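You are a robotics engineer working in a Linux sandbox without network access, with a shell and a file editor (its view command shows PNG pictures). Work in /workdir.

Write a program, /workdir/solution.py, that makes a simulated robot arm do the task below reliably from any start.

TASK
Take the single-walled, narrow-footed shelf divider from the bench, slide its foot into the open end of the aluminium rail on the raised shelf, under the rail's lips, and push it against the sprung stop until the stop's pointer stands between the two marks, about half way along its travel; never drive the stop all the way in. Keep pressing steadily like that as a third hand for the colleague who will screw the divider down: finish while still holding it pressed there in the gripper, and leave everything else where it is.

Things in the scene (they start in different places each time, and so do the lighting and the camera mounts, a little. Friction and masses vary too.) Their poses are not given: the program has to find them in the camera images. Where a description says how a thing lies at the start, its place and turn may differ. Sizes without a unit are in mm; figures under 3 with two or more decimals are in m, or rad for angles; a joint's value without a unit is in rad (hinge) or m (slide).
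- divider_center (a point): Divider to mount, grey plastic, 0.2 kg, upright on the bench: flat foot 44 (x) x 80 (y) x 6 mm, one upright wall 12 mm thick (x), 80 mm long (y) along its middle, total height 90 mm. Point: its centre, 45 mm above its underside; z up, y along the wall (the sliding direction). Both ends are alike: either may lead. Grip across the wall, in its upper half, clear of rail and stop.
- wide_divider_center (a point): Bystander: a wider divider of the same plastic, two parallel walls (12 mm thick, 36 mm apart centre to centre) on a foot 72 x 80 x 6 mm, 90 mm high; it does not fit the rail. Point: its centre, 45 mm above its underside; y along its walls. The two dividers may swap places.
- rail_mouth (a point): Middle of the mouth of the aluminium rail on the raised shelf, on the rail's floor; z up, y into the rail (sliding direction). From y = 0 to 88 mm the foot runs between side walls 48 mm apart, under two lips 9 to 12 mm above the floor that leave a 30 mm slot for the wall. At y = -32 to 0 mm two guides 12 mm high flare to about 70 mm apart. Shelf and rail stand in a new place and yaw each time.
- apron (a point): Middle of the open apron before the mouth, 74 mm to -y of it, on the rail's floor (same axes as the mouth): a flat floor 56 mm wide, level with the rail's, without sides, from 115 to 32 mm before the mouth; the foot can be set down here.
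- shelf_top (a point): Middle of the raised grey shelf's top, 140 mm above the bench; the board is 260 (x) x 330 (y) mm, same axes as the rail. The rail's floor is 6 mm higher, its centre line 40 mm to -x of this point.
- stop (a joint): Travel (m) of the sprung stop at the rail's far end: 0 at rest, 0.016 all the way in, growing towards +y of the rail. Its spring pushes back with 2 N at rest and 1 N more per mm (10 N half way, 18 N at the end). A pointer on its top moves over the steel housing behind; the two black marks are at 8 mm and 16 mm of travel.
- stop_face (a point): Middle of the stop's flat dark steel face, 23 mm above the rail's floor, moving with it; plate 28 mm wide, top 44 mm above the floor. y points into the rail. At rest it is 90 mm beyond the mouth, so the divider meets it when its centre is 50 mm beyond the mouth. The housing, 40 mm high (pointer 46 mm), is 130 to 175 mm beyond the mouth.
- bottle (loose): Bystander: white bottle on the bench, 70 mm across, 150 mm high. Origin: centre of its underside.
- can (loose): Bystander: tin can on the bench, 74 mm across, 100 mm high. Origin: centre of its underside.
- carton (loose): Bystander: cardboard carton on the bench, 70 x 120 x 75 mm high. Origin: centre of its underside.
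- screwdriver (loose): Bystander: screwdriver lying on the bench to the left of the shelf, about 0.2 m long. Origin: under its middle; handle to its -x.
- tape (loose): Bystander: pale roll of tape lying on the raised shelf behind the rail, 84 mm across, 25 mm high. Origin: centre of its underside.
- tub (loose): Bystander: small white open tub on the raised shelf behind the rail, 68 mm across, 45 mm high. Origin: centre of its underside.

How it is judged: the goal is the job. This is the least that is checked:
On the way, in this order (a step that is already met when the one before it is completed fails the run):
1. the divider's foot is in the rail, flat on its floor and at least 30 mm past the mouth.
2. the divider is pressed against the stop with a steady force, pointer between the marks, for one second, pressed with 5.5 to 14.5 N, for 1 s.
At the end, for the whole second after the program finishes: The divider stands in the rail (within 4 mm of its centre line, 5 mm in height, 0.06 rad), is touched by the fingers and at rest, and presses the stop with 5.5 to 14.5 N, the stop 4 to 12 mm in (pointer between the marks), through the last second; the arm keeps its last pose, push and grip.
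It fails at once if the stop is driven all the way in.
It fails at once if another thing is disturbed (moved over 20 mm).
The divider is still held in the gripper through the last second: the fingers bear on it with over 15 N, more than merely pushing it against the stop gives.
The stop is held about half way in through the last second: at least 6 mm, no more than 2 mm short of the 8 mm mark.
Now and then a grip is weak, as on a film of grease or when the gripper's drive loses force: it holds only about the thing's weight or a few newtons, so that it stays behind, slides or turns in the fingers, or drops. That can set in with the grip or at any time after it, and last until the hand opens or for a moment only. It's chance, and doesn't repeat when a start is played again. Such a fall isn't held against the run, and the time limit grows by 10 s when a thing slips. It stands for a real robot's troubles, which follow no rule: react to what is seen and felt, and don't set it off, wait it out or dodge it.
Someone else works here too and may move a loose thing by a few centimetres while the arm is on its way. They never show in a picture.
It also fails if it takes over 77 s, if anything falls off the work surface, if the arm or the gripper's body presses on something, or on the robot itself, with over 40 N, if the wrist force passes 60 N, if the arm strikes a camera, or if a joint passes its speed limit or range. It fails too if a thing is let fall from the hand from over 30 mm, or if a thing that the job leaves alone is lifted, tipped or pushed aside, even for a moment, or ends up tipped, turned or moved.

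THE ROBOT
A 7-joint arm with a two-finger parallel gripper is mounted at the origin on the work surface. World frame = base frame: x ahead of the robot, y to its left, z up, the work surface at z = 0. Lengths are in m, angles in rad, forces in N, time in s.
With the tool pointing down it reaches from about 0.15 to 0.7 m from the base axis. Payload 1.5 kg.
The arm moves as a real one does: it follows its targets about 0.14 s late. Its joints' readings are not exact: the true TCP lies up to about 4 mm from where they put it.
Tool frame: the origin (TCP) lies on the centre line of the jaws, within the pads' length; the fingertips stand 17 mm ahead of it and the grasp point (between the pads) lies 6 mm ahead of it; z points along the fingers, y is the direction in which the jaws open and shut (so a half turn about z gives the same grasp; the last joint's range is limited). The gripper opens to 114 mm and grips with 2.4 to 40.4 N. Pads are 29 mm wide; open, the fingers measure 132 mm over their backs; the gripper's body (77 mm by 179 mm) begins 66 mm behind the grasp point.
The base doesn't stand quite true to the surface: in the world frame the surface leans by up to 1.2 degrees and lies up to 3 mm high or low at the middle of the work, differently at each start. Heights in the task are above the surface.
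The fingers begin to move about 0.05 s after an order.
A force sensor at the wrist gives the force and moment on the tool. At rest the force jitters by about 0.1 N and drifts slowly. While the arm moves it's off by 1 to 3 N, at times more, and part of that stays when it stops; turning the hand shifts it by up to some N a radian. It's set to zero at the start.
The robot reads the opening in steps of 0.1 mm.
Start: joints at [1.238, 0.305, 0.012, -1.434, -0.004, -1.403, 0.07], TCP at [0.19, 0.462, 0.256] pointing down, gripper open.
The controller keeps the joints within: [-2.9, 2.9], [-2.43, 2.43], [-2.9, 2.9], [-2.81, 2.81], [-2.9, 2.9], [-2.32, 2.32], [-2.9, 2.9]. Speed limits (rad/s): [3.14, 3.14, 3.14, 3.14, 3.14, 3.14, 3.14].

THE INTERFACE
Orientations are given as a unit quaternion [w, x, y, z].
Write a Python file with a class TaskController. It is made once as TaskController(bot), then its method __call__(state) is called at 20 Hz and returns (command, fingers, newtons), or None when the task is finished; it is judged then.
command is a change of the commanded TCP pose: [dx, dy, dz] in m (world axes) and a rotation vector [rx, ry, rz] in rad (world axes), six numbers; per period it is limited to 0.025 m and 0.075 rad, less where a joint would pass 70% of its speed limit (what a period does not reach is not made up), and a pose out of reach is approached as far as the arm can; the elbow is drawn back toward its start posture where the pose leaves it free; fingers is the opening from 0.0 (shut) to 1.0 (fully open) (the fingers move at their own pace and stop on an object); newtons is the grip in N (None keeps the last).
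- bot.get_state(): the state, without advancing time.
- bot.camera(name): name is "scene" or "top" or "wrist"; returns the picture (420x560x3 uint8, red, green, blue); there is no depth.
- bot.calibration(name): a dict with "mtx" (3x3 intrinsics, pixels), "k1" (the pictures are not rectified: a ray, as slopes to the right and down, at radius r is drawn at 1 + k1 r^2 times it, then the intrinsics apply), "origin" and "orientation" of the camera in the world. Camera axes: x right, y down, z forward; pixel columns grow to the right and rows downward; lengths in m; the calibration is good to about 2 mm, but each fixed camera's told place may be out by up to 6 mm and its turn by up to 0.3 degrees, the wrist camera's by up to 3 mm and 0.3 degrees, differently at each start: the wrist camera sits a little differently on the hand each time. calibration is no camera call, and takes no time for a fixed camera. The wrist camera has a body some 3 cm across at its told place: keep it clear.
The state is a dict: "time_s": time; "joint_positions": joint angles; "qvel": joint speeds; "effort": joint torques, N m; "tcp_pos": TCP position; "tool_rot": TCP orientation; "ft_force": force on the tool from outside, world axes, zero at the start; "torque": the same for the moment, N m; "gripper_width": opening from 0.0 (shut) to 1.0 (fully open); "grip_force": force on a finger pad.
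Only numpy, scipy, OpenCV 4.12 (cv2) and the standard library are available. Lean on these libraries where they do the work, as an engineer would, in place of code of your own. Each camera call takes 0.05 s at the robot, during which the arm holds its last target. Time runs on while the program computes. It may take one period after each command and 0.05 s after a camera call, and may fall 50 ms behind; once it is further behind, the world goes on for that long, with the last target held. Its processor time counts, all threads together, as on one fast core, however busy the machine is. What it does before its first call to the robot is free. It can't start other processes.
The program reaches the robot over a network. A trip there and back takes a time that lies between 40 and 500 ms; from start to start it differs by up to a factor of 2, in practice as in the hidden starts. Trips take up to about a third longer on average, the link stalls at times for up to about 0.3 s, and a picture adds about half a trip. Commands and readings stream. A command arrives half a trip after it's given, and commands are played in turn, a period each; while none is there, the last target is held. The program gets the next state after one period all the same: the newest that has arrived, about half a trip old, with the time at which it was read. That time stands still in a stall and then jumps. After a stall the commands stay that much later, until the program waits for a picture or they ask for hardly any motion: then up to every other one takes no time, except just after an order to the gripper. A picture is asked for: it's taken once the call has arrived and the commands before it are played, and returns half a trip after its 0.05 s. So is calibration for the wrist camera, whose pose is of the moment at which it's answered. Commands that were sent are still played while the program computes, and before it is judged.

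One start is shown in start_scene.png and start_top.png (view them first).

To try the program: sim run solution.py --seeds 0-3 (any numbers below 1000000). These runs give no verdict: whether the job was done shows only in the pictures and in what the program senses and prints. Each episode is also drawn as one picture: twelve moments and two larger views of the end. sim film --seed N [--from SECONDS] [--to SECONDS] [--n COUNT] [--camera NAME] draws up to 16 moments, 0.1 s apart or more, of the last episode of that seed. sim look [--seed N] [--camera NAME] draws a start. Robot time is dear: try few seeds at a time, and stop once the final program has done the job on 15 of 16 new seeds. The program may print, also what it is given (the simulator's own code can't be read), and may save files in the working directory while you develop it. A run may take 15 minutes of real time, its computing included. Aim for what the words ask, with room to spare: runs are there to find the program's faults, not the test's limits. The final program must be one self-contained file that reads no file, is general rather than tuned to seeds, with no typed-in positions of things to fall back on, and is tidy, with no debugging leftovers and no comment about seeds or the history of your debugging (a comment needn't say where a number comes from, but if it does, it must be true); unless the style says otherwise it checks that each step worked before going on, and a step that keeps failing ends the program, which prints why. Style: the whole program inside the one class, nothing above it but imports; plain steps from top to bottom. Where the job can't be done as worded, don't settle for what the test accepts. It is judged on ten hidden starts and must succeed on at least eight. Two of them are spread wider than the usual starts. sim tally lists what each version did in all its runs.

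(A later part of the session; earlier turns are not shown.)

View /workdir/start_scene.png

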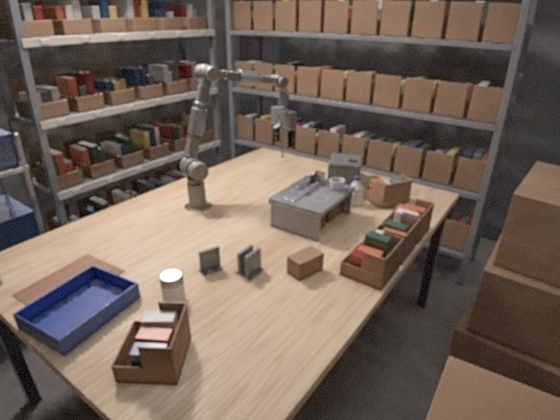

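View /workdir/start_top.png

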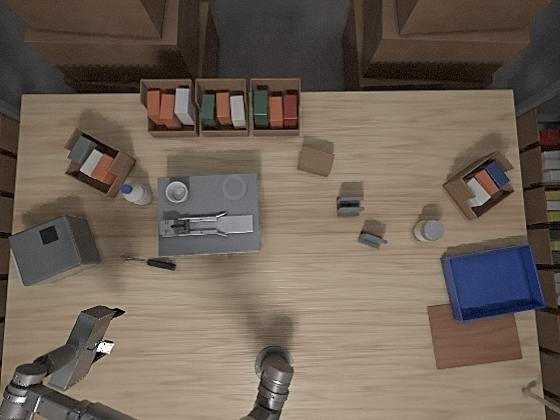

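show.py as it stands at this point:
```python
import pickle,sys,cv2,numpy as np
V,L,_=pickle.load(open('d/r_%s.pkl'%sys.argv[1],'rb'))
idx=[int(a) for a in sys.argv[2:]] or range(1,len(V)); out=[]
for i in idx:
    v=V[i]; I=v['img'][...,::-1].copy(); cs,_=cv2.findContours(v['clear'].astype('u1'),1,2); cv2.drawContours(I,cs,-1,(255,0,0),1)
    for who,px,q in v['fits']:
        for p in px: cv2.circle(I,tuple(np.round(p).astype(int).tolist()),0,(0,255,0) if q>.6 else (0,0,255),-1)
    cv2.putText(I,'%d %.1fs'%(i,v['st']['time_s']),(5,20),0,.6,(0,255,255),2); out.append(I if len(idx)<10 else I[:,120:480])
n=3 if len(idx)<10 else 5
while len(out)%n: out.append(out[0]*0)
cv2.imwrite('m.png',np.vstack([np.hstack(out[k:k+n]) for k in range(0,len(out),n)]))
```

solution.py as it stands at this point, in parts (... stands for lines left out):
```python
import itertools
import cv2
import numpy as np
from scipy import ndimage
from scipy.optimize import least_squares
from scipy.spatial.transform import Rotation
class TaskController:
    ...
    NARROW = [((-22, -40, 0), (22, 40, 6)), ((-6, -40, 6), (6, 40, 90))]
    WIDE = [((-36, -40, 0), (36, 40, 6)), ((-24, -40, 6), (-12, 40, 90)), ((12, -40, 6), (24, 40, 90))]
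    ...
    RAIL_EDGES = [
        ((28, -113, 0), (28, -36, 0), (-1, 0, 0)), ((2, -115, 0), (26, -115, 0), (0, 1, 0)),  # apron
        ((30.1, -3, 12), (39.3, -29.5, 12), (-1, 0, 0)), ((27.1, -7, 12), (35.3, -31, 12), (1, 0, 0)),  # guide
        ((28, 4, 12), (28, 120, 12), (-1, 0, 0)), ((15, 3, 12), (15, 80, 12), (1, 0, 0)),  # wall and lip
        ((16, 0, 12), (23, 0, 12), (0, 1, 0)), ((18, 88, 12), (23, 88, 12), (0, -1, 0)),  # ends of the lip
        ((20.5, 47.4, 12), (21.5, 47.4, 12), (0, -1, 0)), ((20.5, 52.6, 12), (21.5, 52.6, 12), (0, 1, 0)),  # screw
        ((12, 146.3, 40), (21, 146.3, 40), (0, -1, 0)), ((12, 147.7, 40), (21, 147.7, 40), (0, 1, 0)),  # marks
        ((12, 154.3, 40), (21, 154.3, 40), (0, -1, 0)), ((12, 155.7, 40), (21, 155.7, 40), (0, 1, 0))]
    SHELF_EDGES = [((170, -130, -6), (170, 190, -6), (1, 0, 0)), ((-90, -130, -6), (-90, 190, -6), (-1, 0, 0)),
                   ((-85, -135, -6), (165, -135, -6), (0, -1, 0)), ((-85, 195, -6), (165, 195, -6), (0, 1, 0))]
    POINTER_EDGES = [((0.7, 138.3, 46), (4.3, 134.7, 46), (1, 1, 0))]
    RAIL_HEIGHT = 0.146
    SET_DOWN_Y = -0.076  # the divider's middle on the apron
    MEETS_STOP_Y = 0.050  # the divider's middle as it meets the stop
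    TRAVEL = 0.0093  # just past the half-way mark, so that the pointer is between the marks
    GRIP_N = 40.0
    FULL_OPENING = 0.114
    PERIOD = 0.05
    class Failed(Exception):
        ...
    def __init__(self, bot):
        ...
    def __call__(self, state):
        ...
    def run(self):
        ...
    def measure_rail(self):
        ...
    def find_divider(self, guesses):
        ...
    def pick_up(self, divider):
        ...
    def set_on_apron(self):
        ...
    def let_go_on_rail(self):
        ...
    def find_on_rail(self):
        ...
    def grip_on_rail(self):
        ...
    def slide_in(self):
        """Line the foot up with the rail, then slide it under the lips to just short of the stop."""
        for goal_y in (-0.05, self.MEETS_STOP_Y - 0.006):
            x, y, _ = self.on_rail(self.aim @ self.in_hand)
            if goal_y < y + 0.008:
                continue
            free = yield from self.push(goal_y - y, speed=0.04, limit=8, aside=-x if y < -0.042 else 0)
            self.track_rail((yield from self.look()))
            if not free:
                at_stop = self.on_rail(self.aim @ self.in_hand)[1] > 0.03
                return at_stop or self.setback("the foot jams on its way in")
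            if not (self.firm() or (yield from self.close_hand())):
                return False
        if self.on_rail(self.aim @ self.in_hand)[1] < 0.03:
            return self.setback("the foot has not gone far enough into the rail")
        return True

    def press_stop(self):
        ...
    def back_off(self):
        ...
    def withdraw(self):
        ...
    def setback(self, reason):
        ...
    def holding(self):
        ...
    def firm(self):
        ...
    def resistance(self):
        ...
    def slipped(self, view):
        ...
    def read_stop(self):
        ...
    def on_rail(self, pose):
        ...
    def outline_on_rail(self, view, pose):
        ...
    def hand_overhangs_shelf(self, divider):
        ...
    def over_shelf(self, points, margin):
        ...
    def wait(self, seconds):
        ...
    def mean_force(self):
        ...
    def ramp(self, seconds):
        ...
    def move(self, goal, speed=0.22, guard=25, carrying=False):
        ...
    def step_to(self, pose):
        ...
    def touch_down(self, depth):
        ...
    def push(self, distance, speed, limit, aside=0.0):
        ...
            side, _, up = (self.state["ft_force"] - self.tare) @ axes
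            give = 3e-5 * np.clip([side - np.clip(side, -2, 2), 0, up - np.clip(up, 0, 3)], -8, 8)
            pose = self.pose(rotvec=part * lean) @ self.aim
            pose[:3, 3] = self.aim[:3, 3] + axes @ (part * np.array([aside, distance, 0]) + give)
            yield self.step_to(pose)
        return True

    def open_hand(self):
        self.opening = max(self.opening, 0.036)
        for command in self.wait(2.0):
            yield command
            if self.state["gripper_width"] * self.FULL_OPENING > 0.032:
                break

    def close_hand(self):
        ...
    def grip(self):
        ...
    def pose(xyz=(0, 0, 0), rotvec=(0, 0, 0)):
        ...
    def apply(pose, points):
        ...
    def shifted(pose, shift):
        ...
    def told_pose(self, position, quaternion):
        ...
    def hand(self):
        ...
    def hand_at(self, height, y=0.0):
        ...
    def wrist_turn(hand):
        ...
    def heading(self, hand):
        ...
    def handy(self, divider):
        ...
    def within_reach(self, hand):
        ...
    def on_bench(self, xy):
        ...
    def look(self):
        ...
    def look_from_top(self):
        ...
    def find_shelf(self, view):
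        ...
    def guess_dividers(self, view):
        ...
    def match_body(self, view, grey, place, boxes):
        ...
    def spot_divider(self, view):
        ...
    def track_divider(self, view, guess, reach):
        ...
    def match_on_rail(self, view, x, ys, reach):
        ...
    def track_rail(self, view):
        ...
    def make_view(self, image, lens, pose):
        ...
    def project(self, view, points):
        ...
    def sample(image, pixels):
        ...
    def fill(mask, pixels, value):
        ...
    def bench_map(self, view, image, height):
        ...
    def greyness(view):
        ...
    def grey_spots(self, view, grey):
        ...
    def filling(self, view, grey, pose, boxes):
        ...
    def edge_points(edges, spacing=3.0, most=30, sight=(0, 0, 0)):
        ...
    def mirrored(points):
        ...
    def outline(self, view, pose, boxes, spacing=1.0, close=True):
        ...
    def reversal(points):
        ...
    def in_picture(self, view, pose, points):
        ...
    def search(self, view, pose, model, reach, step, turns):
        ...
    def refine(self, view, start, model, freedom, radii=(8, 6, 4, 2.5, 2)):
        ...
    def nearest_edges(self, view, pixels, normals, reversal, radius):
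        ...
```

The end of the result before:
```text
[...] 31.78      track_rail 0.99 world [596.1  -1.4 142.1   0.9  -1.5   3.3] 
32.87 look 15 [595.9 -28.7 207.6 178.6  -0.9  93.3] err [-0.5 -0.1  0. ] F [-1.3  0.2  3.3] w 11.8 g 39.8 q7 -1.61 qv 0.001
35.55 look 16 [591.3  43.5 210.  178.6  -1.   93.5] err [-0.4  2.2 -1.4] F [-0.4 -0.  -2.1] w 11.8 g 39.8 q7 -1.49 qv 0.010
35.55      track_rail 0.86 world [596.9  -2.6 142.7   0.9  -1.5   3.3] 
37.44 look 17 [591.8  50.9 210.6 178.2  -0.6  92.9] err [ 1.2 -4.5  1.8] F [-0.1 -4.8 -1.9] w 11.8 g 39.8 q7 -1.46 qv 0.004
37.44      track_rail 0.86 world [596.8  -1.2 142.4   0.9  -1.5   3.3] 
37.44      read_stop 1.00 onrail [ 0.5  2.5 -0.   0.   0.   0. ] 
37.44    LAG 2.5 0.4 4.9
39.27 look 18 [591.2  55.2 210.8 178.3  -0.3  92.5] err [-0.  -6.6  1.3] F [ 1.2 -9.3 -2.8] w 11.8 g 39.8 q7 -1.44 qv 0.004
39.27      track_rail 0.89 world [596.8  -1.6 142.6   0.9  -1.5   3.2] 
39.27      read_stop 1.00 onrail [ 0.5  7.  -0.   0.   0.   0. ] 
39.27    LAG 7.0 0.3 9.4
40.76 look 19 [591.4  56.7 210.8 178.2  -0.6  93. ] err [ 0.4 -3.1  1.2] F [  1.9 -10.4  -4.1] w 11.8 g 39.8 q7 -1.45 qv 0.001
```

```bash
cd /workdir; python3 -c "
import pickle,numpy as np
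V,L,_=pickle.load(open('d/r_599_001.pkl','rb')); R=V[13]['rail']; A=R[:3,:3]
np.set_printoptions(precision=1,suppress=True)
for s,a,o in L:
  if 27.1<s['time_s']<29.2 or 33<s['time_s']<35.6: print('%.2f'%s['time_s'],(s['tcp_pos']-R[:3,3])@A*1e3,(a[:3,3]-R[:3,3])@A*1e3,s['ft_force']@A,s['torque']@A*100)
"
```

View /workdir/pics/part_0_201.png

```text
27.18 [  0.8 -48.2  67.5] [  0.8 -48.2  67.5] [ 0.2 -0.9  3.3] [-35.4   5.7   3.4]
27.23 [  0.8 -48.2  67.5] [  0.8 -48.1  67.5] [ 0.2 -1.1  3. ] [-35.8   3.4   3.1]
27.28 [  0.7 -48.   67.5] [  0.8 -47.9  67.5] [ 0.3 -1.1  3. ] [-33.4   0.1   1.9]
27.33 [  0.6 -47.8  67.5] [  0.8 -47.6  67.5] [ 0.4 -0.6  2.9] [-32.4   0.1   2.4]
27.38 [  0.5 -47.6  67.5] [  0.8 -47.2  67.5] [ 0.2 -0.6  2.8] [-31.9  -2.1   3.2]
27.43 [  0.4 -47.5  67.5] [  0.8 -46.6  67.5] [ 0.4 -0.7  2.4] [-30.6  -3.6   3.3]
27.48 [  0.3 -47.4  67.5] [  0.8 -45.9  67.5] [ 0.4 -0.7  2.3] [-28.9  -3.6   2.3]
27.53 [  0.2 -47.3  67.5] [  0.8 -45.   67.5] [ 0.2 -0.6  2.1] [-28.6  -2.6   3.4]
27.58 [  0.  -47.1  67.5] [  0.8 -44.   67.5] [ 0.3 -0.7  2. ] [-29.6  -1.    2.6]
27.63 [ -0.1 -46.9  67.5] [  0.8 -42.8  67.5] [-0.1 -0.7  1.6] [-29.8   1.2   3.1]
27.68 [ -0.2 -46.6  67.5] [  0.8 -41.4  67.5] [-0.2 -0.9  1.2] [-29.8   3.8   2.2]
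27.73 [ -0.4 -46.1  67.4] [  0.8 -39.8  67.5] [-0.1 -1.1  1.7] [-31.    5.8   2.3]
27.78 [ -0.5 -45.3  67.4] [  0.8 -38.1  67.5] [-0.  -0.8  1.6] [-30.    5.6   1.9]
27.83 [ -0.8 -44.3  67.4] [  0.8 -36.1  67.5] [-0.2 -0.9  1.3] [-28.9   5.2   1.8]
27.88 [ -1.2 -43.   67.4] [  0.8 -34.   67.5] [ 0.2 -0.4  1. ] [-28.2   5.6   2.1]
27.93 [ -1.6 -41.5  67.4] [  0.7 -31.8  67.5] [-0.1 -0.4  0.8] [-28.3   5.8   1.5]
27.98 [ -2.  -39.6  67.4] [  0.7 -29.4  67.5] [-1.1 -0.7  0.9] [-28.7  11.6   1.1]
28.03 [ -2.  -38.8  67.4] [  0.7 -26.8  67.5] [-0.8 -1.6  0.3] [-44.5  14.9   0.6]
28.08 [ -2.  -38.6  67.4] [  0.7 -24.2  67.5] [-0.7 -1.8  0.3] [-50.8  13.8   6.6]
28.13 [ -2.2 -38.7  67.4] [  0.7 -21.4  67.5] [-0.8 -2.1 -0.2] [-43.2  13.3   3.4]
28.18 [ -2.1 -38.1  67.7] [  0.7 -18.5  67.5] [-0.4 -4.3 -0.2] [-108.1   18.8   12.6]
28.23 [ -2.1 -37.7  67.9] [  0.7 -15.5  67.5] [-0.7 -6.1 -0.3] [-149.    21.7   16.3]
28.28 [ -2.1 -37.3  68.1] [  0.6 -12.4  67.5] [-1.  -7.6 -0.8] [-188.6   20.3   19.4]
28.33 [ -2.2 -37.   68.2] [  0.6 -12.4  67.5] [-0.5 -8.9 -1.1] [-219.5   17.4   21.3]
28.38 [ -2.3 -36.7  68.4] [  0.6 -12.4  67.5] [ -0.8 -10.4  -0.9] [-254.    14.2   23.4]
28.43 [ -2.4 -36.2  68.7] [  0.6 -12.4  67.5] [ -0.5 -11.6  -0.8] [-285.8   13.    24.5]
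28.48 [ -2.4 -35.8  68.9] [  0.6 -12.4  67.5] [ -0.6 -13.1  -0. ] [-314.8   13.7   29.1]
28.53 [ -2.6 -35.2  69.2] [  0.6 -12.4  67.5] [ -0.8 -13.5  -0.4] [-339.8   13.4   30.9]
28.58 [ -2.6 -34.3  69.2] [  0.6 -12.4  67.5] [ -0.  -18.3   0.2] [-220.2    6.    12. ]
28.63 [ -1.7 -18.1  67.4] [  0.6 -12.4  67.5] [1.3 3.3 2.5] [ 3.9  9.  -0.6]
28.88 [-0.4 -7.  67.6] [  0.6 -12.4  67.5] [-0.4 -0.1 -1.9] [-6.6  5.6 -0.3]
28.93 [-0.4 -7.1 67.7] [  0.6 -12.4  67.5] [-0.3  0.3 -1.6] [-2.8  4.   0.6]
28.98 [-0.3 -7.3 67.6] [-0.6 -9.9 67.8] [-0.4  0.1 -1.7] [-0.8  4.7 -0. ]
33.02 [ -0.1 -24.6  65.9] [ -0.1 -24.2  65.9] [-1.4  0.1  3.3] [ 3.  46.6 -1. ]
33.07 [  0.  -24.6  65.9] [ -0.1 -23.8  66. ] [-1.6  0.2  3.3] [ 2.6 43.9 -1. ]
33.12 [  0.1 -24.6  65.9] [ -0.1 -23.2  66. ] [-1.4  0.2  3.3] [ 1.4 42.1 -0.3]
33.17 [  0.1 -24.6  65.9] [ -0.1 -22.4  66. ] [-1.4  0.1  3.4] [-0.1 42.7  0.1]
33.22 [  0.2 -24.6  65.9] [ -0.1 -21.5  66. ] [-1.2 -0.1  3.6] [-1.2 42.8  0.3]
33.27 [  0.2 -24.6  65.9] [ -0.1 -20.3  66. ] [-1.5 -0.1  3.8] [-2.9 42.4 -0.2]
33.32 [  0.3 -24.5  65.9] [ -0.1 -18.9  66. ] [-1.3 -0.1  3.8] [-4.4 38.6  0.5]
33.37 [  0.4 -24.4  65.9] [ -0.1 -17.4  66.1] [-1.2 -0.2  3.8] [-6.1 36.6  0.2]
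33.42 [  0.5 -24.4  65.9] [ -0.1 -15.6  66.1] [-1.1 -0.4  3.8] [-5.  35.8  0.4]
33.47 [  0.5 -24.4  65.9] [ -0.1 -13.6  66.1] [-1.  -0.1  4. ] [-3.4 37.1  1.3]
33.52 [  0.5 -24.3  65.9] [ -0.1 -11.4  66.1] [-1.1 -1.5  3.6] [-15.   34.7   2.1]
33.57 [  1.1 -23.3  66. ] [-0.1 -9.1 66.2] [-0.3 -1.1  4.3] [-13.6  22.7   2.9]
33.62 [  1.4 -22.4  66.1] [-0.1 -6.6 66.2] [-0.4 -1.2  4.5] [-12.6  17.5   3.1]
33.67 [  1.5 -21.2  66. ] [-0.1 -4.  66.3] [ 0.2 -1.1  5.7] [-12.4  10.4   1.4]
33.72 [  1.5 -20.5  66.1] [-0.1 -1.2 66.4] [ 0.2 -1.9  6.4] [-20.7  10.2   3. ]
33.77 [  1.5 -20.   66.1] [-0.1  1.6 66.5] [-0.  -3.   8.1] [-37.4  12.9   3. ]
33.82 [  1.7 -17.5  66. ] [-0.1  4.5 66.7] [-0.1 -2.1  8.6] [-22.5  14.4   2.8]
33.87 [  1.9 -14.9  66. ] [-0.1  7.5 66.8] [ 0.6 -2.2  8.3] [-20.   11.1   2.5]
33.92 [  1.9 -12.6  66. ] [-0.1 10.5 67. ] [ 0.5 -3.   8.5] [-26.    9.8   2.3]
33.97 [  1.9 -10.1  66. ] [-0.1 13.5 67.2] [ 0.7 -3.   8.3] [-24.9  10.2   1.6]
34.02 [ 1.9 -7.3 66. ] [-0.1 16.4 67.3] [ 0.1 -2.6  7.5] [-22.8   9.    2.6]
34.07 [ 1.9 -4.5 66. ] [-0.1 19.3 67.4] [-0.3 -2.4  6.9] [-22.1   8.2   2.3]
34.12 [ 1.8 -1.7 66. ] [-0.1 22.2 67.5] [ 0.4 -1.4  7.1] [-22.2   8.8   1.5]
34.17 [ 1.7  1.3 66. ] [-0.1 24.9 67.6] [ 0.3 -2.1  6.8] [-20.6   9.1   2.2]
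34.22 [ 1.7  4.5 66. ] [-0.1 27.6 67.8] [ 0.5 -2.4  6.7] [-20.3  10.3   1.3]
34.27 [ 1.7  7.6 65.9] [-0.1 30.1 67.9] [ 0.6 -1.9  6.5] [-19.5   9.2   2.2]
34.32 [ 1.7 10.7 65.9] [-0.2 32.4 68. ] [ 0.2 -1.5  6.7] [-19.1   9.2   1.2]
34.37 [ 1.7 13.6 65.9] [-0.2 34.6 68.1] [ 0.2 -1.5  6.6] [-18.5   8.9   2.6]
34.42 [ 1.7 16.5 65.9] [-0.2 36.5 68.2] [ 0.3 -1.8  5.9] [-19.    9.4   2. ]
34.47 [ 1.7 19.3 65.9] [-0.2 38.3 68.2] [ 0.6 -2.   5.5] [-17.3   9.1   2.5]
34.52 [ 1.7 22.  65.9] [-0.2 39.9 68.3] [ 0.1 -1.9  5.7] [-17.1   9.8   2.3]
34.57 [ 1.7 24.5 65.9] [-0.2 41.3 68.4] [ 0.6 -1.7  5.5] [-16.4   9.    2.1]
34.62 [ 1.7 26.8 65.8] [-0.2 42.4 68.4] [ 0.2 -1.8  4.6] [-16.8   8.6   2.2]
34.67 [ 1.7 29.  65.8] [-0.2 43.4 68.5] [ 0.1 -1.4  4.7] [-16.5  10.1   1.9]
34.72 [ 1.8 31.  65.8] [-0.2 44.1 68.5] [-0.4 -1.4  4.7] [-15.6   9.8   2.2]
34.77 [ 1.8 32.7 65.8] [-0.2 44.7 68.6] [-0.3 -1.5  5.2] [-16.5   8.7   1.8]
34.82 [ 1.6 34.7 65.8] [-0.2 45.1 68.6] [ 0.1 -1.8  4.2] [-15.9   3.2   0.9]
34.87 [ 1.2 37.1 65.8] [-0.2 45.4 68.6] [ 0.4 -1.4  3.2] [-15.5   4.5   0.5]
34.92 [ 0.8 40.2 65.7] [-0.2 45.5 68.6] [-0.3 -2.1  2.7] [-17.4   6.4   1.2]
34.97 [ 0.6 44.1 65.6] [-0.2 45.6 68.6] [-1.1 -0.4  2.5] [-25.9   9.2   2.8]
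35.02 [ 0.1 47.4 65.7] [-0.2 45.6 68.6] [-1.1 -0.2  1.8] [-30.7  11.2   1.7]
35.07 [-0.2 49.6 65.8] [-0.2 45.6 68.6] [-0.4 -0.6  0.2] [-24.    9.9   1.5]
35.12 [-0.3 51.1 65.8] [-0.2 45.6 68.6] [-0.6  0.6 -0.2] [-3.8  9.2  0.9]
35.17 [-0.2 51.  65.9] [-0.2 45.6 68.6] [-0.4  0.1 -1. ] [1.6 4.1 0.1]
35.22 [-0.3 50.7 65.9] [-0.2 45.6 68.6] [-0.4 -0.  -1.7] [-1.6  3.1  0.4]
35.27 [-0.4 50.4 66. ] [-0.2 45.6 68.6] [-0.4 -0.2 -2. ] [-3.2  3.8 -0.2]
35.32 [-0.4 50.2 66.1] [-0.2 45.6 68.6] [-0.4 -0.  -1.8] [-2.   4.2  0.6]
35.37 [-0.4 50.  66.4] [-0.5 47.8 67.1] [-0.4 -0.1 -1.8] [-0.   3.2  0.4]
```

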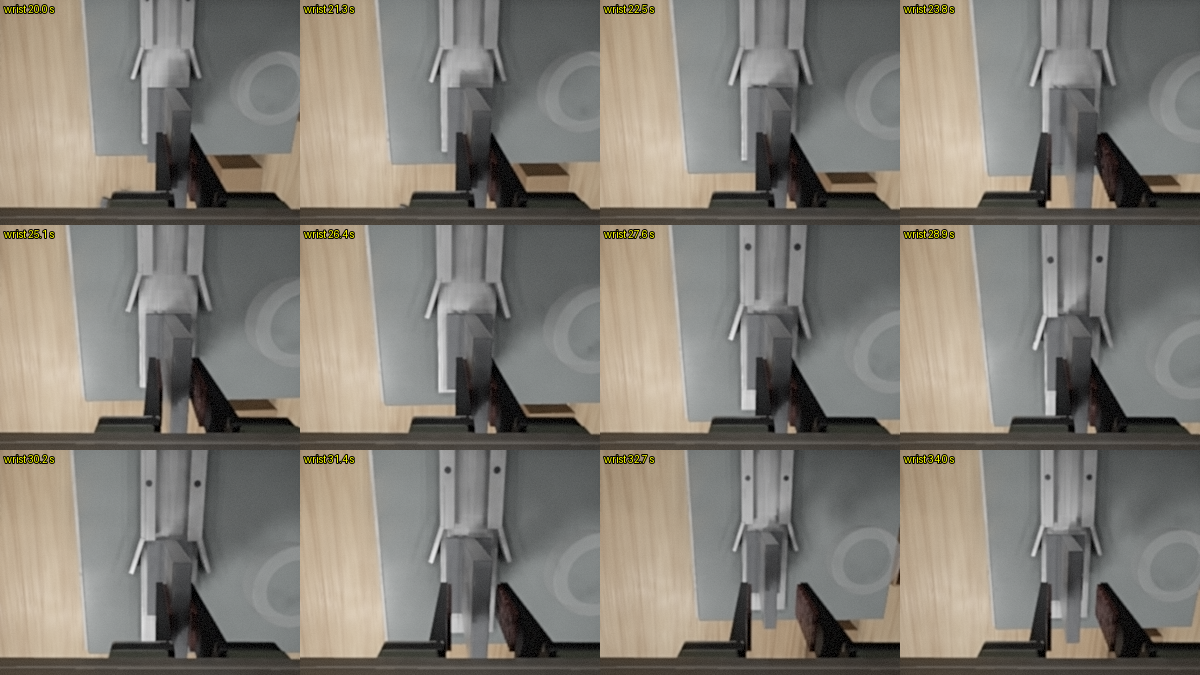

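```bash
cd /workdir; python3 - <<'E'
s=open('solution.py').read()
def rep(a,b):
    global s
    assert s.count(a)==1,a
    s=s.replace(a,b)
rep('''"""Line the foot up with the rail, then slide it under the lips to just short of the stop."""
        for goal_y in (-0.05, self.MEETS_STOP_Y - 0.006):
            x, y, _ = self.on_rail(self.aim @ self.in_hand)
''','''"""Ease the foot into the mouth, then slide it on under the lips to just short of the stop."""
        for goal_y, speed in ((-0.026, 0.02), (self.MEETS_STOP_Y - 0.006, 0.035)):
            y = self.on_rail(self.aim @ self.in_hand)[1]
''')
rep("speed=0.04, limit=8, aside=-x if y < -0.042 else 0)","speed, limit=8)")
i=s.index("    def push("); j=s.index("    def open_hand")
s=s[:i]+'''    def push(self, distance, speed, limit):
        """Move along the rail, squared to it. Stops short, giving False, on a resistance over the limit.

        The foot's front is steered to the centre line, as friction in the joints lets the hand stray;
        the hand gives way to the rail's sides and bears lightly on its floor.
        """
        axes = self.rail[:3, :3]
        lean = Rotation.from_matrix(axes @ self.hand_at(0)[:3, :3] @ self.aim[:3, :3].T).as_rotvec()
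        for part in np.diff(self.ramp(0.4 + abs(distance) / speed), prepend=0):
            if distance > 0 and self.resistance() > limit:
                return False
            stray = self.on_rail(self.hand() @ self.in_hand @ self.pose((0, 0.04, 0)))[0]
            side, _, up = (self.state["ft_force"] - self.tare) @ axes
            give = 3e-5 * np.clip([side - np.clip(side, -2, 2), 0, up - np.clip(up, 1, 7)], -8, 8)
            pose = self.pose(rotvec=part * lean) @ self.aim
            pose[:3, 3] = self.aim[:3, 3] + axes @ (give + (-0.08 * stray, part * distance, 0))
            yield self.step_to(pose)
        return True

'''+s[j:]
open('solution.py','w').write(s)
E
cat > tr.py <<'E'
import pickle,glob,numpy as np
from scipy.spatial.transform import Rotation as Ro
np.set_printoptions(precision=1,suppress=True,linewidth=200)
for f in sorted(glob.glob('d/r_*.pkl')):
    V,L,_=pickle.load(open(f,'rb')); g=[v for v in V if any(a[0]=='grip' for a in v['fits'])][-1]; R=g['rail']; A=R[:3,:3]; print(f)
    S=[s for s,a,o in L if s['time_s']>g['st']['time_s']]
    P=np.array([(s['tcp_pos']+.066*Ro.from_quat(s['tool_rot'],scalar_first=True).as_matrix()[:,2]-R[:3,3])@A*1e3 for s in S]); F=np.array([s['ft_force']@A for s in S]); F-=g['st']['ft_force']@A*0
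    k=[np.argmin(abs(P[:,1]-y)) for y in (-74,-65,-55,-45,-40,-35,-20,0,20,40)]+[-1]
    print(' x ',P[k,0],'\n z ',P[k,2],'\n fx',F[k,0],'\n fy',F[k,1],'\n fz',F[k,2])
E
cat solution.py devtail.py > dev.py; mv d/r_* old; for s in 201 203 22 27; do sim run dev.py --seeds $s | grep -v -E "drawn|printed|^1 run"; done; python3 tr.py; grep -h LAG d/r_*.txt
```

```text
seed 201: ran (39.17 s, 1.35 s of it while the program computed)
  peaks (forces smoothed over 0.04 s; joint_speed as a share of its limit): {'wrist_N': 11.96, 'joint_speed': 0.39}
    log 599_001
    Holding the stop 8.7 mm in; the wrist feels 11.6 N.
seed 203: ran (44.85 s, 1.94 s of it while the program computed)
  peaks (forces smoothed over 0.04 s; joint_speed as a share of its limit): {'wrist_N': 15.81, 'joint_speed': 0.38}; upsets: ['divider was moved 23 mm at 8.2 s']
    log 481_052
    26.7 s: the foot jams on its way in.
    Holding the stop 9.7 mm in; the wrist feels 13.5 N.
seed 22: ran (41.97 s, 1.48 s of it while the program computed)
  peaks (forces smoothed over 0.04 s; joint_speed as a share of its limit): {'wrist_N': 11.7, 'joint_speed': 0.38}
    log 589_073
    24.4 s: the foot jams on its way in.
    Holding the stop 9.3 mm in; the wrist feels 11.7 N.
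seed 27: ran (38.82 s, 1.8 s of it while the program computed)
  peaks (forces smoothed over 0.04 s; joint_speed as a share of its limit): {'wrist_N': 15.39, 'joint_speed': 0.39}; upsets: ['divider was moved 32 mm at 5.9 s']
    log 503_015
    13.4 s: the fingers have no firm hold on the wall.
    Holding the stop 8.6 mm in; the wrist feels 13.2 N.
d/r_481_052.pkl
 x  [ 0.3 -1.1 -2.9 -4.4 -2.7 -0.8 -1.7 -1.3 -1.1 -0.3  0.2] 
 z  [ 0.1  0.1 -0.   0.   0.6 -0.   0.   0.   0.   0.6  0.2] 
 fx [ 0.4  1.3  0.6  0.3 -2.9  0.4 -0.   0.1  0.5 -0.8 -2.4] 
 fy [ -0.6  -1.   -1.9  -1.5  -9.4  -1.4  -1.6  -2.   -1.2  -6.1 -13.5] 
 fz [0.  4.2 5.6 3.6 7.6 1.3 5.3 5.4 5.3 7.5 6.9]
d/r_503_015.pkl
 x  [ 2.  -1.6 -2.3 -1.4 -0.8 -0.1  0.3  0.5  0.8  1.   1.7] 
 z  [0.8 0.7 0.6 0.5 0.5 0.6 0.8 0.6 0.5 0.3 0.3] 
 fx [ 1.1  0.5 -0.1  0.3 -0.3 -0.2 -5.1 -5.5 -3.5  0.2 -5. ] 
 fy [ -0.2  -0.6  -0.1  -0.3  -0.3   0.6  -1.5  -2.7  -1.9  -0.4 -12.4] 
 fz [ 3.   1.8  0.7  3.2  1.1 -1.7  4.4  8.7  7.6  3.7  5.2]
d/r_589_073.pkl
 x  [ 2.6  1.2 -1.  -2.2 -2.1  2.7 -1.1 -0.9  1.2  1.7  2.8] 
 z  [ 0.4  0.2  0.  -0.1  0.   0.5  0.2  0.1 -0.  -0.1 -0. ] 
 fx [ 0.3  0.6  0.5  0.2 -0.2 -0.2  0.5  0.3  0.3 -0.   1.7] 
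 fy [ -1.4  -2.   -1.6  -1.7  -4.4  -2.2  -2.   -1.9  -1.5  -1.1 -12.1] 
 fz [4.9 5.3 4.9 4.8 4.1 4.9 4.4 1.8 2.2 1.3 0. ]
d/r_599_001.pkl
 x  [ 2.   1.6  1.1  0.6  0.4  0.1 -0.4  0.8  1.1  0.6  1.9] 
 z  [1.6 1.5 1.4 1.3 1.3 1.3 0.9 0.8 0.7 0.9 0.8] 
 fx [-0.2  0.1  0.2 -0.2  0.3  0.2 -0.1 -0.7 -0.1 -0.6 -2.5] 
 fy [ -2.3  -2.2  -1.5  -1.8  -1.7  -1.7  -2.4  -1.7  -1.7  -1.5 -11.6] 
 fz [5.7 5.8 5.4 5.6 5.5 5.4 6.4 6.  4.8 5.  1.3]
39.38    LAG 4.6 -11.1 9.0
41.13    LAG 8.2 0.4 12.5
42.47    LAG 9.7 0.7 13.6
42.96    LAG 9.7 0.7 13.4
43.45    LAG 9.7 0.7 13.5
33.18    LAG 5.5 -0.4 8.6
34.90    LAG 8.2 0.1 12.0
36.29    LAG 8.6 0.4 13.2
36.84    LAG 8.6 0.4 13.2
37.39    LAG 8.6 0.4 13.2
34.85    LAG 3.1 0.1 5.7
36.72    LAG 7.1 0.2 9.9
38.18    LAG 8.5 0.4 11.2
39.52    LAG 9.2 0.6 11.7
40.02    LAG 9.4 0.5 11.6
40.54    LAG 9.3 0.6 11.7
33.77    LAG 5.4 -0.2 7.4
35.41    LAG 7.5 -0.1 10.4
36.80    LAG 8.8 0.1 11.5
37.29    LAG 8.7 0.2 11.6
37.77    LAG 8.7 0.1 11.6
```

```bash
cd /workdir; python3 -c "
import pickle,numpy as np
from scipy.spatial.transform import Rotation as Ro
np.set_printoptions(precision=1,suppress=True,linewidth=200)
for n,t1 in (('481_052',26.7),('589_073',24.4)):
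 V,L,_=pickle.load(open('d/r_%s.pkl'%n,'rb')); g=[v for v in V if v['st']['time_s']<t1-1][-1]; R=g['rail']; A=R[:3,:3]; print(n,[i for i,v in enumerate(V) if v is g])
 for s,a,o in L[::2]:
  if g['st']['time_s']<s['time_s']<t1: print('%.2f'%s['time_s'],(s['tcp_pos']-R[:3,3])@A*1e3,(a[:3,3]-R[:3,3])@A*1e3,s['ft_force']@A,s['torque']@A*100,Ro.from_matrix(A.T@Ro.from_quat(s['tool_rot'],scalar_first=True).as_matrix()@np.array([[0,1,0],[1,0,0],[0,0,-1]])).as_rotvec(degrees=True),s['qvel']*100)
"; for n in 481_052 589_073; do grep -v spot_ d/r_$n.txt | sed -n 8,30p | cut -c1-130; done
```

```text
481_052 [11]
24.00 [  0.2 -74.   66. ] [ -0.1 -73.9  66. ] [ 0.3 -0.2  0.3] [-3.4  6.8  0.4] [-0.  -0.1  0.2] [ 0.1  0.2 -0.2  0.   0.1  0.1 -0. ]
24.10 [  0.2 -74.   66.1] [ -0.3 -73.8  66. ] [ 0.4 -0.3  0.4] [-4.1  7.1  0.7] [-0.  -0.1  0.2] [ 0.2  0.1 -0.2  0.   0.1  0.1 -0. ]
24.20 [  0.2 -74.   66.1] [ -0.6 -73.5  65.9] [ 0.4 -0.4  0.2] [-5.2  5.3  0.7] [-0.  -0.1  0.2] [ 0.4 -0.  -0.5 -0.1  0.   0.  -0.1]
24.30 [  0.2 -74.   66.1] [ -0.8 -72.9  65.9] [ 0.5 -0.5  0.1] [-7.7  3.3  0.7] [-0.  -0.1  0.2] [ 0.8  0.  -0.6  0.  -0.   0.1 -0.1]
24.40 [  0.2 -73.8  66.1] [ -1.1 -72.   65.8] [ 0.3 -0.8 -0. ] [-9.4  7.3  0.5] [-0.  -0.1  0.3] [ 1.1  0.1 -0.4  0.   0.3  0.1 -4.2]
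24.50 [  0.2 -73.3  66.1] [ -1.3 -70.8  65.8] [-0.  -0.7  0.2] [-11.2  10.2   0.9] [-0.  -0.1  0.3] [ 1.5 -0.1 -0.1 -0.   0.3  0.3  2.1]
24.60 [  0.3 -72.5  66.1] [ -1.6 -69.2  65.7] [ 0.1 -0.7  0.2] [-12.4   9.8   1.4] [-0.  -0.1  0.3] [ 2.   0.1 -0.   0.1 -0.   0.4  2.5]
24.69 [  0.3 -71.7  66.1] [ -1.9 -67.3  65.7] [ 0.2 -0.8  1.3] [-15.6   7.9   1.7] [-0.1 -0.2  0.3] [ 2.2 -0.  -0.3 -0.3 -0.7  0.3  2.8]
24.80 [  0.2 -70.9  66. ] [ -2.1 -65.1  65.7] [ 0.4 -1.3  3.7] [-16.2   7.8   2.1] [-0.1 -0.2  0.2] [ 2.9 -0.2 -0.9 -0.5 -1.7  0.4  3.7]
24.90 [ -0.1 -70.6  66.1] [ -2.4 -62.6  65.7] [ 0.6 -1.6  4. ] [-10.7   2.6   1.6] [-0.1 -0.2  0. ] [ 3.4 -1.  -3.7 -1.4  1.2  1.8  4. ]
25.00 [ -0.3 -70.3  66.1] [ -2.7 -59.8  65.7] [ 0.7 -1.6  3.9] [-9.4  1.6 -0.2] [-0.2 -0.3 -0.2] [ 4.  -0.8  2.2 -1.2 -8.2  0.5  5.2]
25.10 [ -0.8 -67.8  66.1] [ -2.9 -56.9  65.7] [ 0.4 -0.8  4.6] [-8.7  4.   0.7] [-0.3 -0.3 -0. ] [ 4.8 -0.6  3.6 -0.9  2.2 -1.7  5.3]
25.20 [ -1.9 -63.5  66. ] [ -2.9 -53.8  65.7] [ 1.2 -1.3  4.5] [-10.3   4.    1.4] [-0.2 -0.2  0.1] [ 5.3 -0.5  2.7 -0.5  0.2 -1.7  6. ]
25.29 [ -2.5 -60.5  66. ] [ -2.7 -50.7  65.7] [ 0.6 -1.5  4.8] [-12.6   6.8   1. ] [-0.2 -0.1  0.1] [ 5.  -0.3  1.7 -0.2  0.6 -0.8  6.3]
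25.40 [ -2.9 -56.9  66. ] [ -2.5 -47.5  65.7] [ 0.4 -1.4  5. ] [-18.5  10.    2.1] [-0.1 -0.1  0.1] [ 5.4  0.1  1.8  0.1 -0.1  0.   6.9]
25.50 [ -3.2 -53.7  66. ] [ -2.2 -44.4  65.7] [ 0.2 -1.7  5.3] [-22.2   8.9   2.1] [-0.1 -0.1  0.1] [ 5.5 -0.   1.5 -0.  -0.1 -0.4  7.1]
25.60 [ -3.5 -50.5  66. ] [ -1.9 -41.4  65.7] [ 0.7 -1.8  5. ] [-24.6   8.2   1.9] [-0.1 -0.   0.1] [ 5.4 -0.   1.4  0.  -0.1 -0.5  7.3]
25.70 [ -4.  -47.5  66. ] [ -1.5 -38.6  65.7] [ 0.6 -1.9  5. ] [-26.6   5.6   1.2] [-0.1 -0.   0.1] [ 5.3  0.   1.3  0.  -0.1 -0.4  7.2]
25.80 [ -4.4 -44.4  66. ] [ -1.1 -36.   65.7] [ 0.3 -1.5  3.6] [-28.2   5.6   0.1] [-0.  0.  0.] [ 5.3  0.5  1.6  0.6  0.7 -0.5  6.8]
25.90 [ -3.7 -41.2  66. ] [ -0.7 -33.6  65.7] [ 0.6 -1.4  3.2] [-34.3   3.5  -0.3] [-0.  -0.  -0.4] [ 4.7  2.6  1.2  3.6 -0.5  0.3  2.4]
26.00 [ -2.9 -40.   66.1] [ -0.4 -31.5  65.7] [-0.1 -3.9  3.9] [-68.9  13.1   8.8] [-0.2  0.   0.3] [ 3.2  2.3 -0.5  3.3 -3.2 -4.4  6.2]
26.09 [ -2.8 -39.7  66.3] [ -0.2 -29.8  65.7] [-1.9 -6.4  6. ] [-115.4   39.8   16.2] [-0.4  0.2  0.2] [ 2.9  1.9 -0.4  2.7 -3.  -3.1  3.6]
26.20 [ -2.5 -39.4  66.4] [  0.  -28.4  65.7] [-2.6 -7.8  6.9] [-150.8   52.4   21.6] [-0.6  0.2  0.2] [ 2.6  1.2 -0.2  1.7 -2.9 -2.   3.5]
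26.30 [ -2.4 -39.1  66.6] [  0.  -28.4  65.7] [-2.9 -9.4  7.6] [-179.1   59.3   24.7] [-0.8  0.3  0.2] [ 2.3  1.1 -0.3  1.4 -2.4 -1.6  2.9]
26.40 [ -2.2 -38.8  66.7] [  0.  -28.4  65.7] [ -2.8 -10.2   7.7] [-203.4   63.2   26.6] [-0.9  0.3  0.2] [ 1.9  0.8 -0.   1.1 -1.8 -1.1  2.1]
26.50 [ -2.1 -38.6  66.7] [  0.  -28.4  65.7] [ -2.8 -10.7   8.1] [-215.7   64.6   27.9] [-1.   0.3  0.2] [ 0.7  0.3 -0.1  0.6 -0.6 -0.2  0.7]
589_073 [10]
21.48 [  2.3 -75.5  66.1] [  1.9 -75.4  66.1] [-0.3 -0.3  0.8] [ 0.2 20.   1. ] [-0.  -0.   0.5] [-0.  -0.  -0.2  0.   0.2  0.1 -0.1]
21.58 [  2.4 -75.5  66.1] [  1.6 -75.2  66.1] [-0.3 -0.4  0.7] [ 0.8 20.5  0.8] [-0.  -0.   0.5] [ 0.  -0.  -0.3 -0.1  0.1  0.2  0. ]
21.68 [  2.5 -75.5  66.1] [  1.3 -74.7  66.1] [-0.4 -0.3  0.7] [ 0.9 20.3 -0.4] [-0.  -0.1  0.5] [ 0.1  0.  -0.3 -0.1  0.2  0.4  0. ]
21.78 [  2.6 -75.5  66.1] [  1.  -74.   66.1] [-0.3 -0.5  0.8] [ 0.3 20.5  0.3] [-0.  -0.1  0.5] [ 0.3 -0.  -0.4  0.   0.   0.5 -0.1]
21.88 [  2.7 -75.5  66.2] [  0.7 -73.   66.1] [-0.3 -0.5  0.8] [-1.3 19.1  0.5] [-0.1 -0.1  0.4] [ 0.5  0.  -0.4  0.1 -0.   0.6 -0.2]
21.98 [  2.9 -75.4  66.1] [  0.3 -71.6  66.1] [-0.  -0.7  2.3] [-3.8 16.5  0.7] [-0.1 -0.2  0.5] [ 1.  -0.2 -0.6 -0.6 -0.7  0.9  0.4]
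22.08 [  2.9 -75.3  66.1] [ -0.1 -69.9  66.1] [ 0.3 -1.3  5.6] [-7.9 13.4  0.1] [-0.2 -0.2  0.5] [ 1.1 -0.9 -0.9 -1.5 -0.8  1.6  0.2]
22.18 [  2.8 -75.2  66.2] [ -0.4 -67.8  66.1] [ 0.4 -1.6  5.3] [-9.   3.6  0.5] [-0.3 -0.3  0.5] [ 1.8 -1.3 -0.2 -2.1 -2.7  2.1  2.1]
22.28 [  2.7 -75.   66.3] [ -0.8 -65.5  66.1] [ 0.5 -1.7  5.1] [-9.1  4.   1.8] [-0.5 -0.3  0.5] [ 2.6 -1.1 -0.2 -2.1 -3.8  1.8  2.8]
22.38 [  2.4 -73.9  66.3] [ -1.2 -62.9  66.1] [ 0.6 -1.8  5.1] [-9.   3.3  0.8] [-0.5 -0.3  0.5] [ 3.1 -1.2 -0.2 -2.  -0.9  0.7  3.2]
22.48 [  2.  -71.9  66.3] [ -1.5 -60.   66.1] [ 0.4 -1.7  5.1] [-8.5  5.   1.1] [-0.5 -0.3  0.5] [ 3.7 -1.4 -0.1 -2.1  0.   0.7  3.9]
22.58 [  1.6 -69.4  66.3] [ -1.7 -57.   66.1] [ 0.5 -1.4  5.5] [-8.2  5.4  1.3] [-0.5 -0.3  0.4] [ 4.1 -1.3  0.  -2.2  0.2  0.6  4.6]
22.68 [  1.2 -67.   66.3] [ -1.9 -53.9  66.1] [ 0.9 -2.   5. ] [-8.9  4.8  1.4] [-0.5 -0.3  0.4] [ 4.4 -1.3 -0.1 -2.2  0.8  0.3  5.7]
22.78 [  0.5 -63.4  66.2] [ -1.9 -50.7  66.1] [ 0.5 -2.1  5.1] [-8.2  4.1  0.6] [-0.4 -0.3  0.3] [ 5.1 -1.5 -0.  -2.4  1.2  0.2  6.5]
22.88 [ -0.1 -60.3  66.1] [ -1.9 -47.5  66.1] [ 0.2 -1.8  5.6] [-9.   4.8  1.7] [-0.4 -0.2  0.3] [ 5.2 -1.3 -0.1 -2.3  1.3 -0.3  6.8]
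22.98 [ -0.8 -56.3  66. ] [ -1.7 -44.4  66.1] [ 0.6 -1.9  5.3] [-9.7  4.7  1.8] [-0.3 -0.2  0.2] [ 5.6 -1.2  0.  -1.8  1.5 -0.3  6.7]
23.07 [ -1.4 -53.   66. ] [ -1.5 -41.4  66.1] [ 0.9 -1.8  4.6] [-12.6   5.1   1. ] [-0.2 -0.1  0.1] [ 5.5 -0.7  0.8 -1.3  0.7 -1.2  6.5]
23.18 [ -2.1 -48.7  65.9] [ -1.1 -38.5  66.1] [ 0.4 -1.5  4.5] [-15.7   7.6   1.8] [-0.1  0.   0.1] [ 5.4 -0.3  1.2 -0.7  0.3 -1.6  5.8]
23.28 [ -2.1 -45.1  65.9] [ -0.7 -35.9  66.1] [ 0.2 -1.7  4.8] [-19.1  14.4   2.2] [-0.1  0.1  0.1] [ 5.   0.1  0.8  0.   0.3 -0.   6. ]
23.38 [ -1.9 -41.9  65.8] [ -0.3 -33.6  66.1] [ 0.3 -2.   5.2] [-22.4  14.9   2.5] [-0.1  0.1  0.1] [ 4.6 -0.   0.7 -0.   0.1 -0.1  5.7]
23.48 [ -1.9 -39.9  65.9] [  0.1 -31.5  66.1] [ 0.3 -2.7  4.5] [-43.8  13.3   7.6] [-0.2  0.1  0.1] [ 4.1 -0.2 -7.4 -0.5  4.   1.4  4. ]
23.58 [ -2.  -39.7  66. ] [  0.5 -29.8  66.1] [-0.  -3.7  3.7] [-66.7  11.2   8.8] [-0.3  0.1 -0.1] [ 3.   0.  -0.   0.2 -4.2 -0.7  4.3]
23.68 [ -2.  -39.4  66.1] [  0.8 -28.4  66.1] [-0.2 -5.6  4. ] [-106.7   16.2   10.8] [-0.5  0.1 -0.2] [ 2.   0.   0.2  0.5 -2.8 -1.1  3.9]
23.78 [ -2.  -39.   66.3] [  1.2 -27.4  66.1] [-0.2 -6.9  2.3] [-147.7   18.2   15. ] [-0.6  0.1 -0.3] [ 1.8  0.1 -0.2  0.3 -2.1 -0.7  2.8]
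23.88 [ -2.  -38.3  66.4] [  1.4 -27.   66.1] [-0.6 -9.5  1.5] [-112.5   11.2    6.3] [-0.6  0.1 -0.5] [-0.4  0.  -2.2 -0.1 41.6  7.  65. ]
23.98 [ -0.5 -23.2  66.1] [  1.4 -27.   66.1] [ 0.1 -1.   3.3] [-24.1  13.6   5.4] [0.6 0.  0.1] [14.5 -0.1  5.7  2.7 -2.5  0.9 26.8]
24.08 [  0.4 -17.7  66.2] [  1.4 -27.   66.1] [-1.1  0.7  2. ] [ 8.3 11.5 -0.1] [ 0.7 -0.   0.2] [ 0.1  2.  -1.1  2.4 -4.5  1.5 37.4]
24.18 [  1.  -19.1  66. ] [  1.6 -22.9  65.9] [-0.1  0.2  2.3] [ 4.4 11.9  0.9] [ 0.5 -0.   0.1] [ 0.3  1.2 -0.7  1.5 -0.4 -1.5 -2.3]
12.92 look 5 [ 445.7 -217.6   68.6  179.9    0.2   84.5] err [-0.1 -0.4 -0. ] F [ 0.3 -0.4  0.1] w 46.0 g 0.0 q7 -1.88 qv 0.005
12.92      track_divider 0.82 onrail [  -2.7 -260.8 -151.2   -0.     0.1    1.6] 
13.91 look 6 [ 445.4 -217.5   68.3  180.     0.1   84.5] err [-0.3  0.  -0.3] F [-1.1  0.5  4.2] w 11.8 g 40.0 q7 -1.88 qv 0.005
13.91      grip 0.70 onrail [  -2.8 -260.2 -151.6    0.4    0.3    1.4] 
14.95 look 7 [ 445.4 -217.5   83.4  179.9    0.1   84.5] err [0.  0.1 0.1] F [ 0.2 -0.7 -2.6] w 11.8 g 40.0 q7 -1.87 qv 0.006
18.34 look 8 [467.9 -32.9 259.  179.6   0.6  83. ] err [-1.1 -0.5  0.9] F [-0.1 -0.  -2.7] w 11.8 g 40.0 q7 -1.42 qv 0.018
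18.34      track_rail 0.91 world [479.2  43.2 143.5  -0.5  -0.4  -7.1] 
21.92 look 9 [468.6 -31.4 209.2 179.6   0.5  82.9] err [ 0.8  0.4 -1.1] F [ 0.2 -0.2  0. ] w 36.1 g 0.0 q7 -1.43 qv 0.002
21.92      track_rail 0.93 world [479.3  43.4 143.3  -0.6  -0.4  -7. ] 
21.92      match_on_rail 0.59 world [471.3 -30.3 144.   -0.6  -0.4  -6.9] 
22.80 look 10 [469.9 -29.3 210.2 179.6   0.6  83.2] err [0.4 0.  0.2] F [ 0.3 -0.2  0. ] w 36.1 g 0.0 q7 -1.43 qv 0.005
22.80      track_rail 0.93 world [479.2  43.2 143.6  -0.6  -0.4  -7. ] 
23.95 look 11 [470.  -29.5 210.4 179.5   0.6  83.2] err [ 0.1 -0.2  0.2] F [ 0.4 -0.3  0.3] w 11.8 g 40.0 q7 -1.44 qv 0.003
23.95      grip 0.51 onrail [  0.8 -74.2  -0.8  -0.   -0.1   0.2] 
26.74 look 12 [475.3  22.6 210.1 179.7   0.1  82.9] err [-0.1  6.9  0.5] F [-0.3  0.2  5.8] w 11.8 g 40.0 q7 -1.33 qv 0.012
26.74      track_rail 0.99 world [480.1  44.4 143.9  -0.6  -0.4  -7.5] 
26.74 SETBACK the foot jams on its way in
28.48 look 13 [474.    3.8 209.1 179.7   0.5  82.9] err [ 0.2 -6.9 -1.1] F [ 0.3 -0.1 -0.1] w 36.1 g 0.0 q7 -1.36 qv 0.003
28.48      track_rail 0.92 world [479.5  42.8 143.5  -0.5  -0.4  -6.9] 
28.48      match_on_rail 0.50 world [475.1   1.9 143.9  -0.5  -0.4  -6.6] 
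29.82 look 14 [473.8   3.9 269.3 179.6   0.5  83. ] err [-0.2  0.2  0.4] F [ 0.4 -0.   0. ] w 36.1 g 0.0 q7 -1.36 qv 0.003
29.82      track_rail 0.98 world [479.6  43.  143.4  -0.5  -0.4  -6.9] 
29.82      match_on_rail 0.51 world [476.8  21.1 143.5  -0.5  -0.3  -6.9] 
12.06 look 5 [ 449.6 -255.7   69.2 -178.9    0.   112.2] err [ 0.1  0.1 -0.2] F [ 0.4 -0.   2.9] w 11.8 g 40.0 q7 -2.41 qv 0.003
12.06      grip 0.96 onrail [-169.  -318.6 -146.2   -0.     1.    17. ] 
13.12 look 6 [ 449.2 -255.6   84.3 -178.9    0.   112.2] err [-0.4  0.1  0. ] F [ 0.3 -0.4 -2. ] w 11.8 g 40.0 q7 -2.40 qv 0.003
16.18 look 7 [ 593.5   -0.1  256.4 -179.9    0.    95.1] err [-0.7 -0.8  0.6] F [-0.2 -0.4 -1.9] w 11.8 g 40.0 q7 -1.57 qv 0.010
16.18      track_rail 0.89 world [586.5  75.7 142.9   0.   -0.    5.3] 
19.30 look 8 [593.3   0.5 209.6 179.9  -0.1  95.4] err [ 0.5  0.5 -0.7] F [ 0.1 -0.2 -0.1] w 36.1 g 0.0 q7 -1.58 qv 0.008
19.30      track_rail 0.85 world [585.6  77.2 142.8   0.   -0.    5.4] 
19.30      match_on_rail 0.71 world [595.3   1.5 142.7   0.    0.    5.8] 
20.22 look 9 [595.    1.4 208.9 179.9   0.   95.8] err [0.3 0.  0.2] F [-0.  -0.4  0. ] w 36.1 g 0.0 q7 -1.59 qv 0.002
20.22      track_rail 0.86 world [585.6  76.8 143.1   0.   -0.    5.4] 
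21.38 look 10 [595.    1.9 209.1 180.    0.   95.9] err [0.  0.4 0.2] F [-0.3 -0.5  0.7] w 11.8 g 39.9 q7 -1.59 qv 0.004
21.38      grip 0.83 onrail [  2.  -76.1  -0.3  -0.    0.2   0.5] 
24.40 look 11 [589.3  54.2 209.  179.9  -0.2  95.5] err [-0.2  4.2 -0.2] F [0.2 0.2 2. ] w 11.8 g 39.9 q7 -1.49 qv 0.016
24.40      track_rail 0.98 world [586.8  74.3 142.2   0.   -0.    5.4] 
24.40 SETBACK the foot jams on its way in
26.18 look 12 [590.7  37.4 208.5 180.   -0.   95.3] err [ 0.2 -4.9 -0.4] F [ 0.1 -0.1  0.3] w 36.1 g 0.0 q7 -1.52 qv 0.007
26.18      track_rail 0.95 world [585.9  77.2 142.9   0.   -0.    5.5] 
26.18      match_on_rail 0.64 world [591.5  37.9 142.8   0.   -0.    5.7] 
27.14 look 13 [591.8  38.3 209.4 179.9  -0.   95.7] err [0.  0.4 0.5] F [ 0.1 -0.4  0. ] w 36.1 g 0.0 q7 -1.52 qv 0.002
27.14      track_rail 0.96 world [586.1  76.6 142.7   0.   -0.    5.4] 
28.31 look 14 [591.9  38.5 209.4 179.9  -0.   95.8] err [0.1 0.2 0.1] F [-0.3 -0.7  0.7] w 11.8 g 39.9 q7 -1.53 qv 0.004
29.88 look 15 [588.7  50.6 209.4 179.8   0.1  95.4] err [ 1.  -0.4  0. ] F [ 0.5 -1.7  5.1] w 11.8 g 39.9 q7 -1.50 qv 0.004
29.88      track_rail 1.00 world [586.3  76.6 142.5   0.   -0.    5.4]
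```

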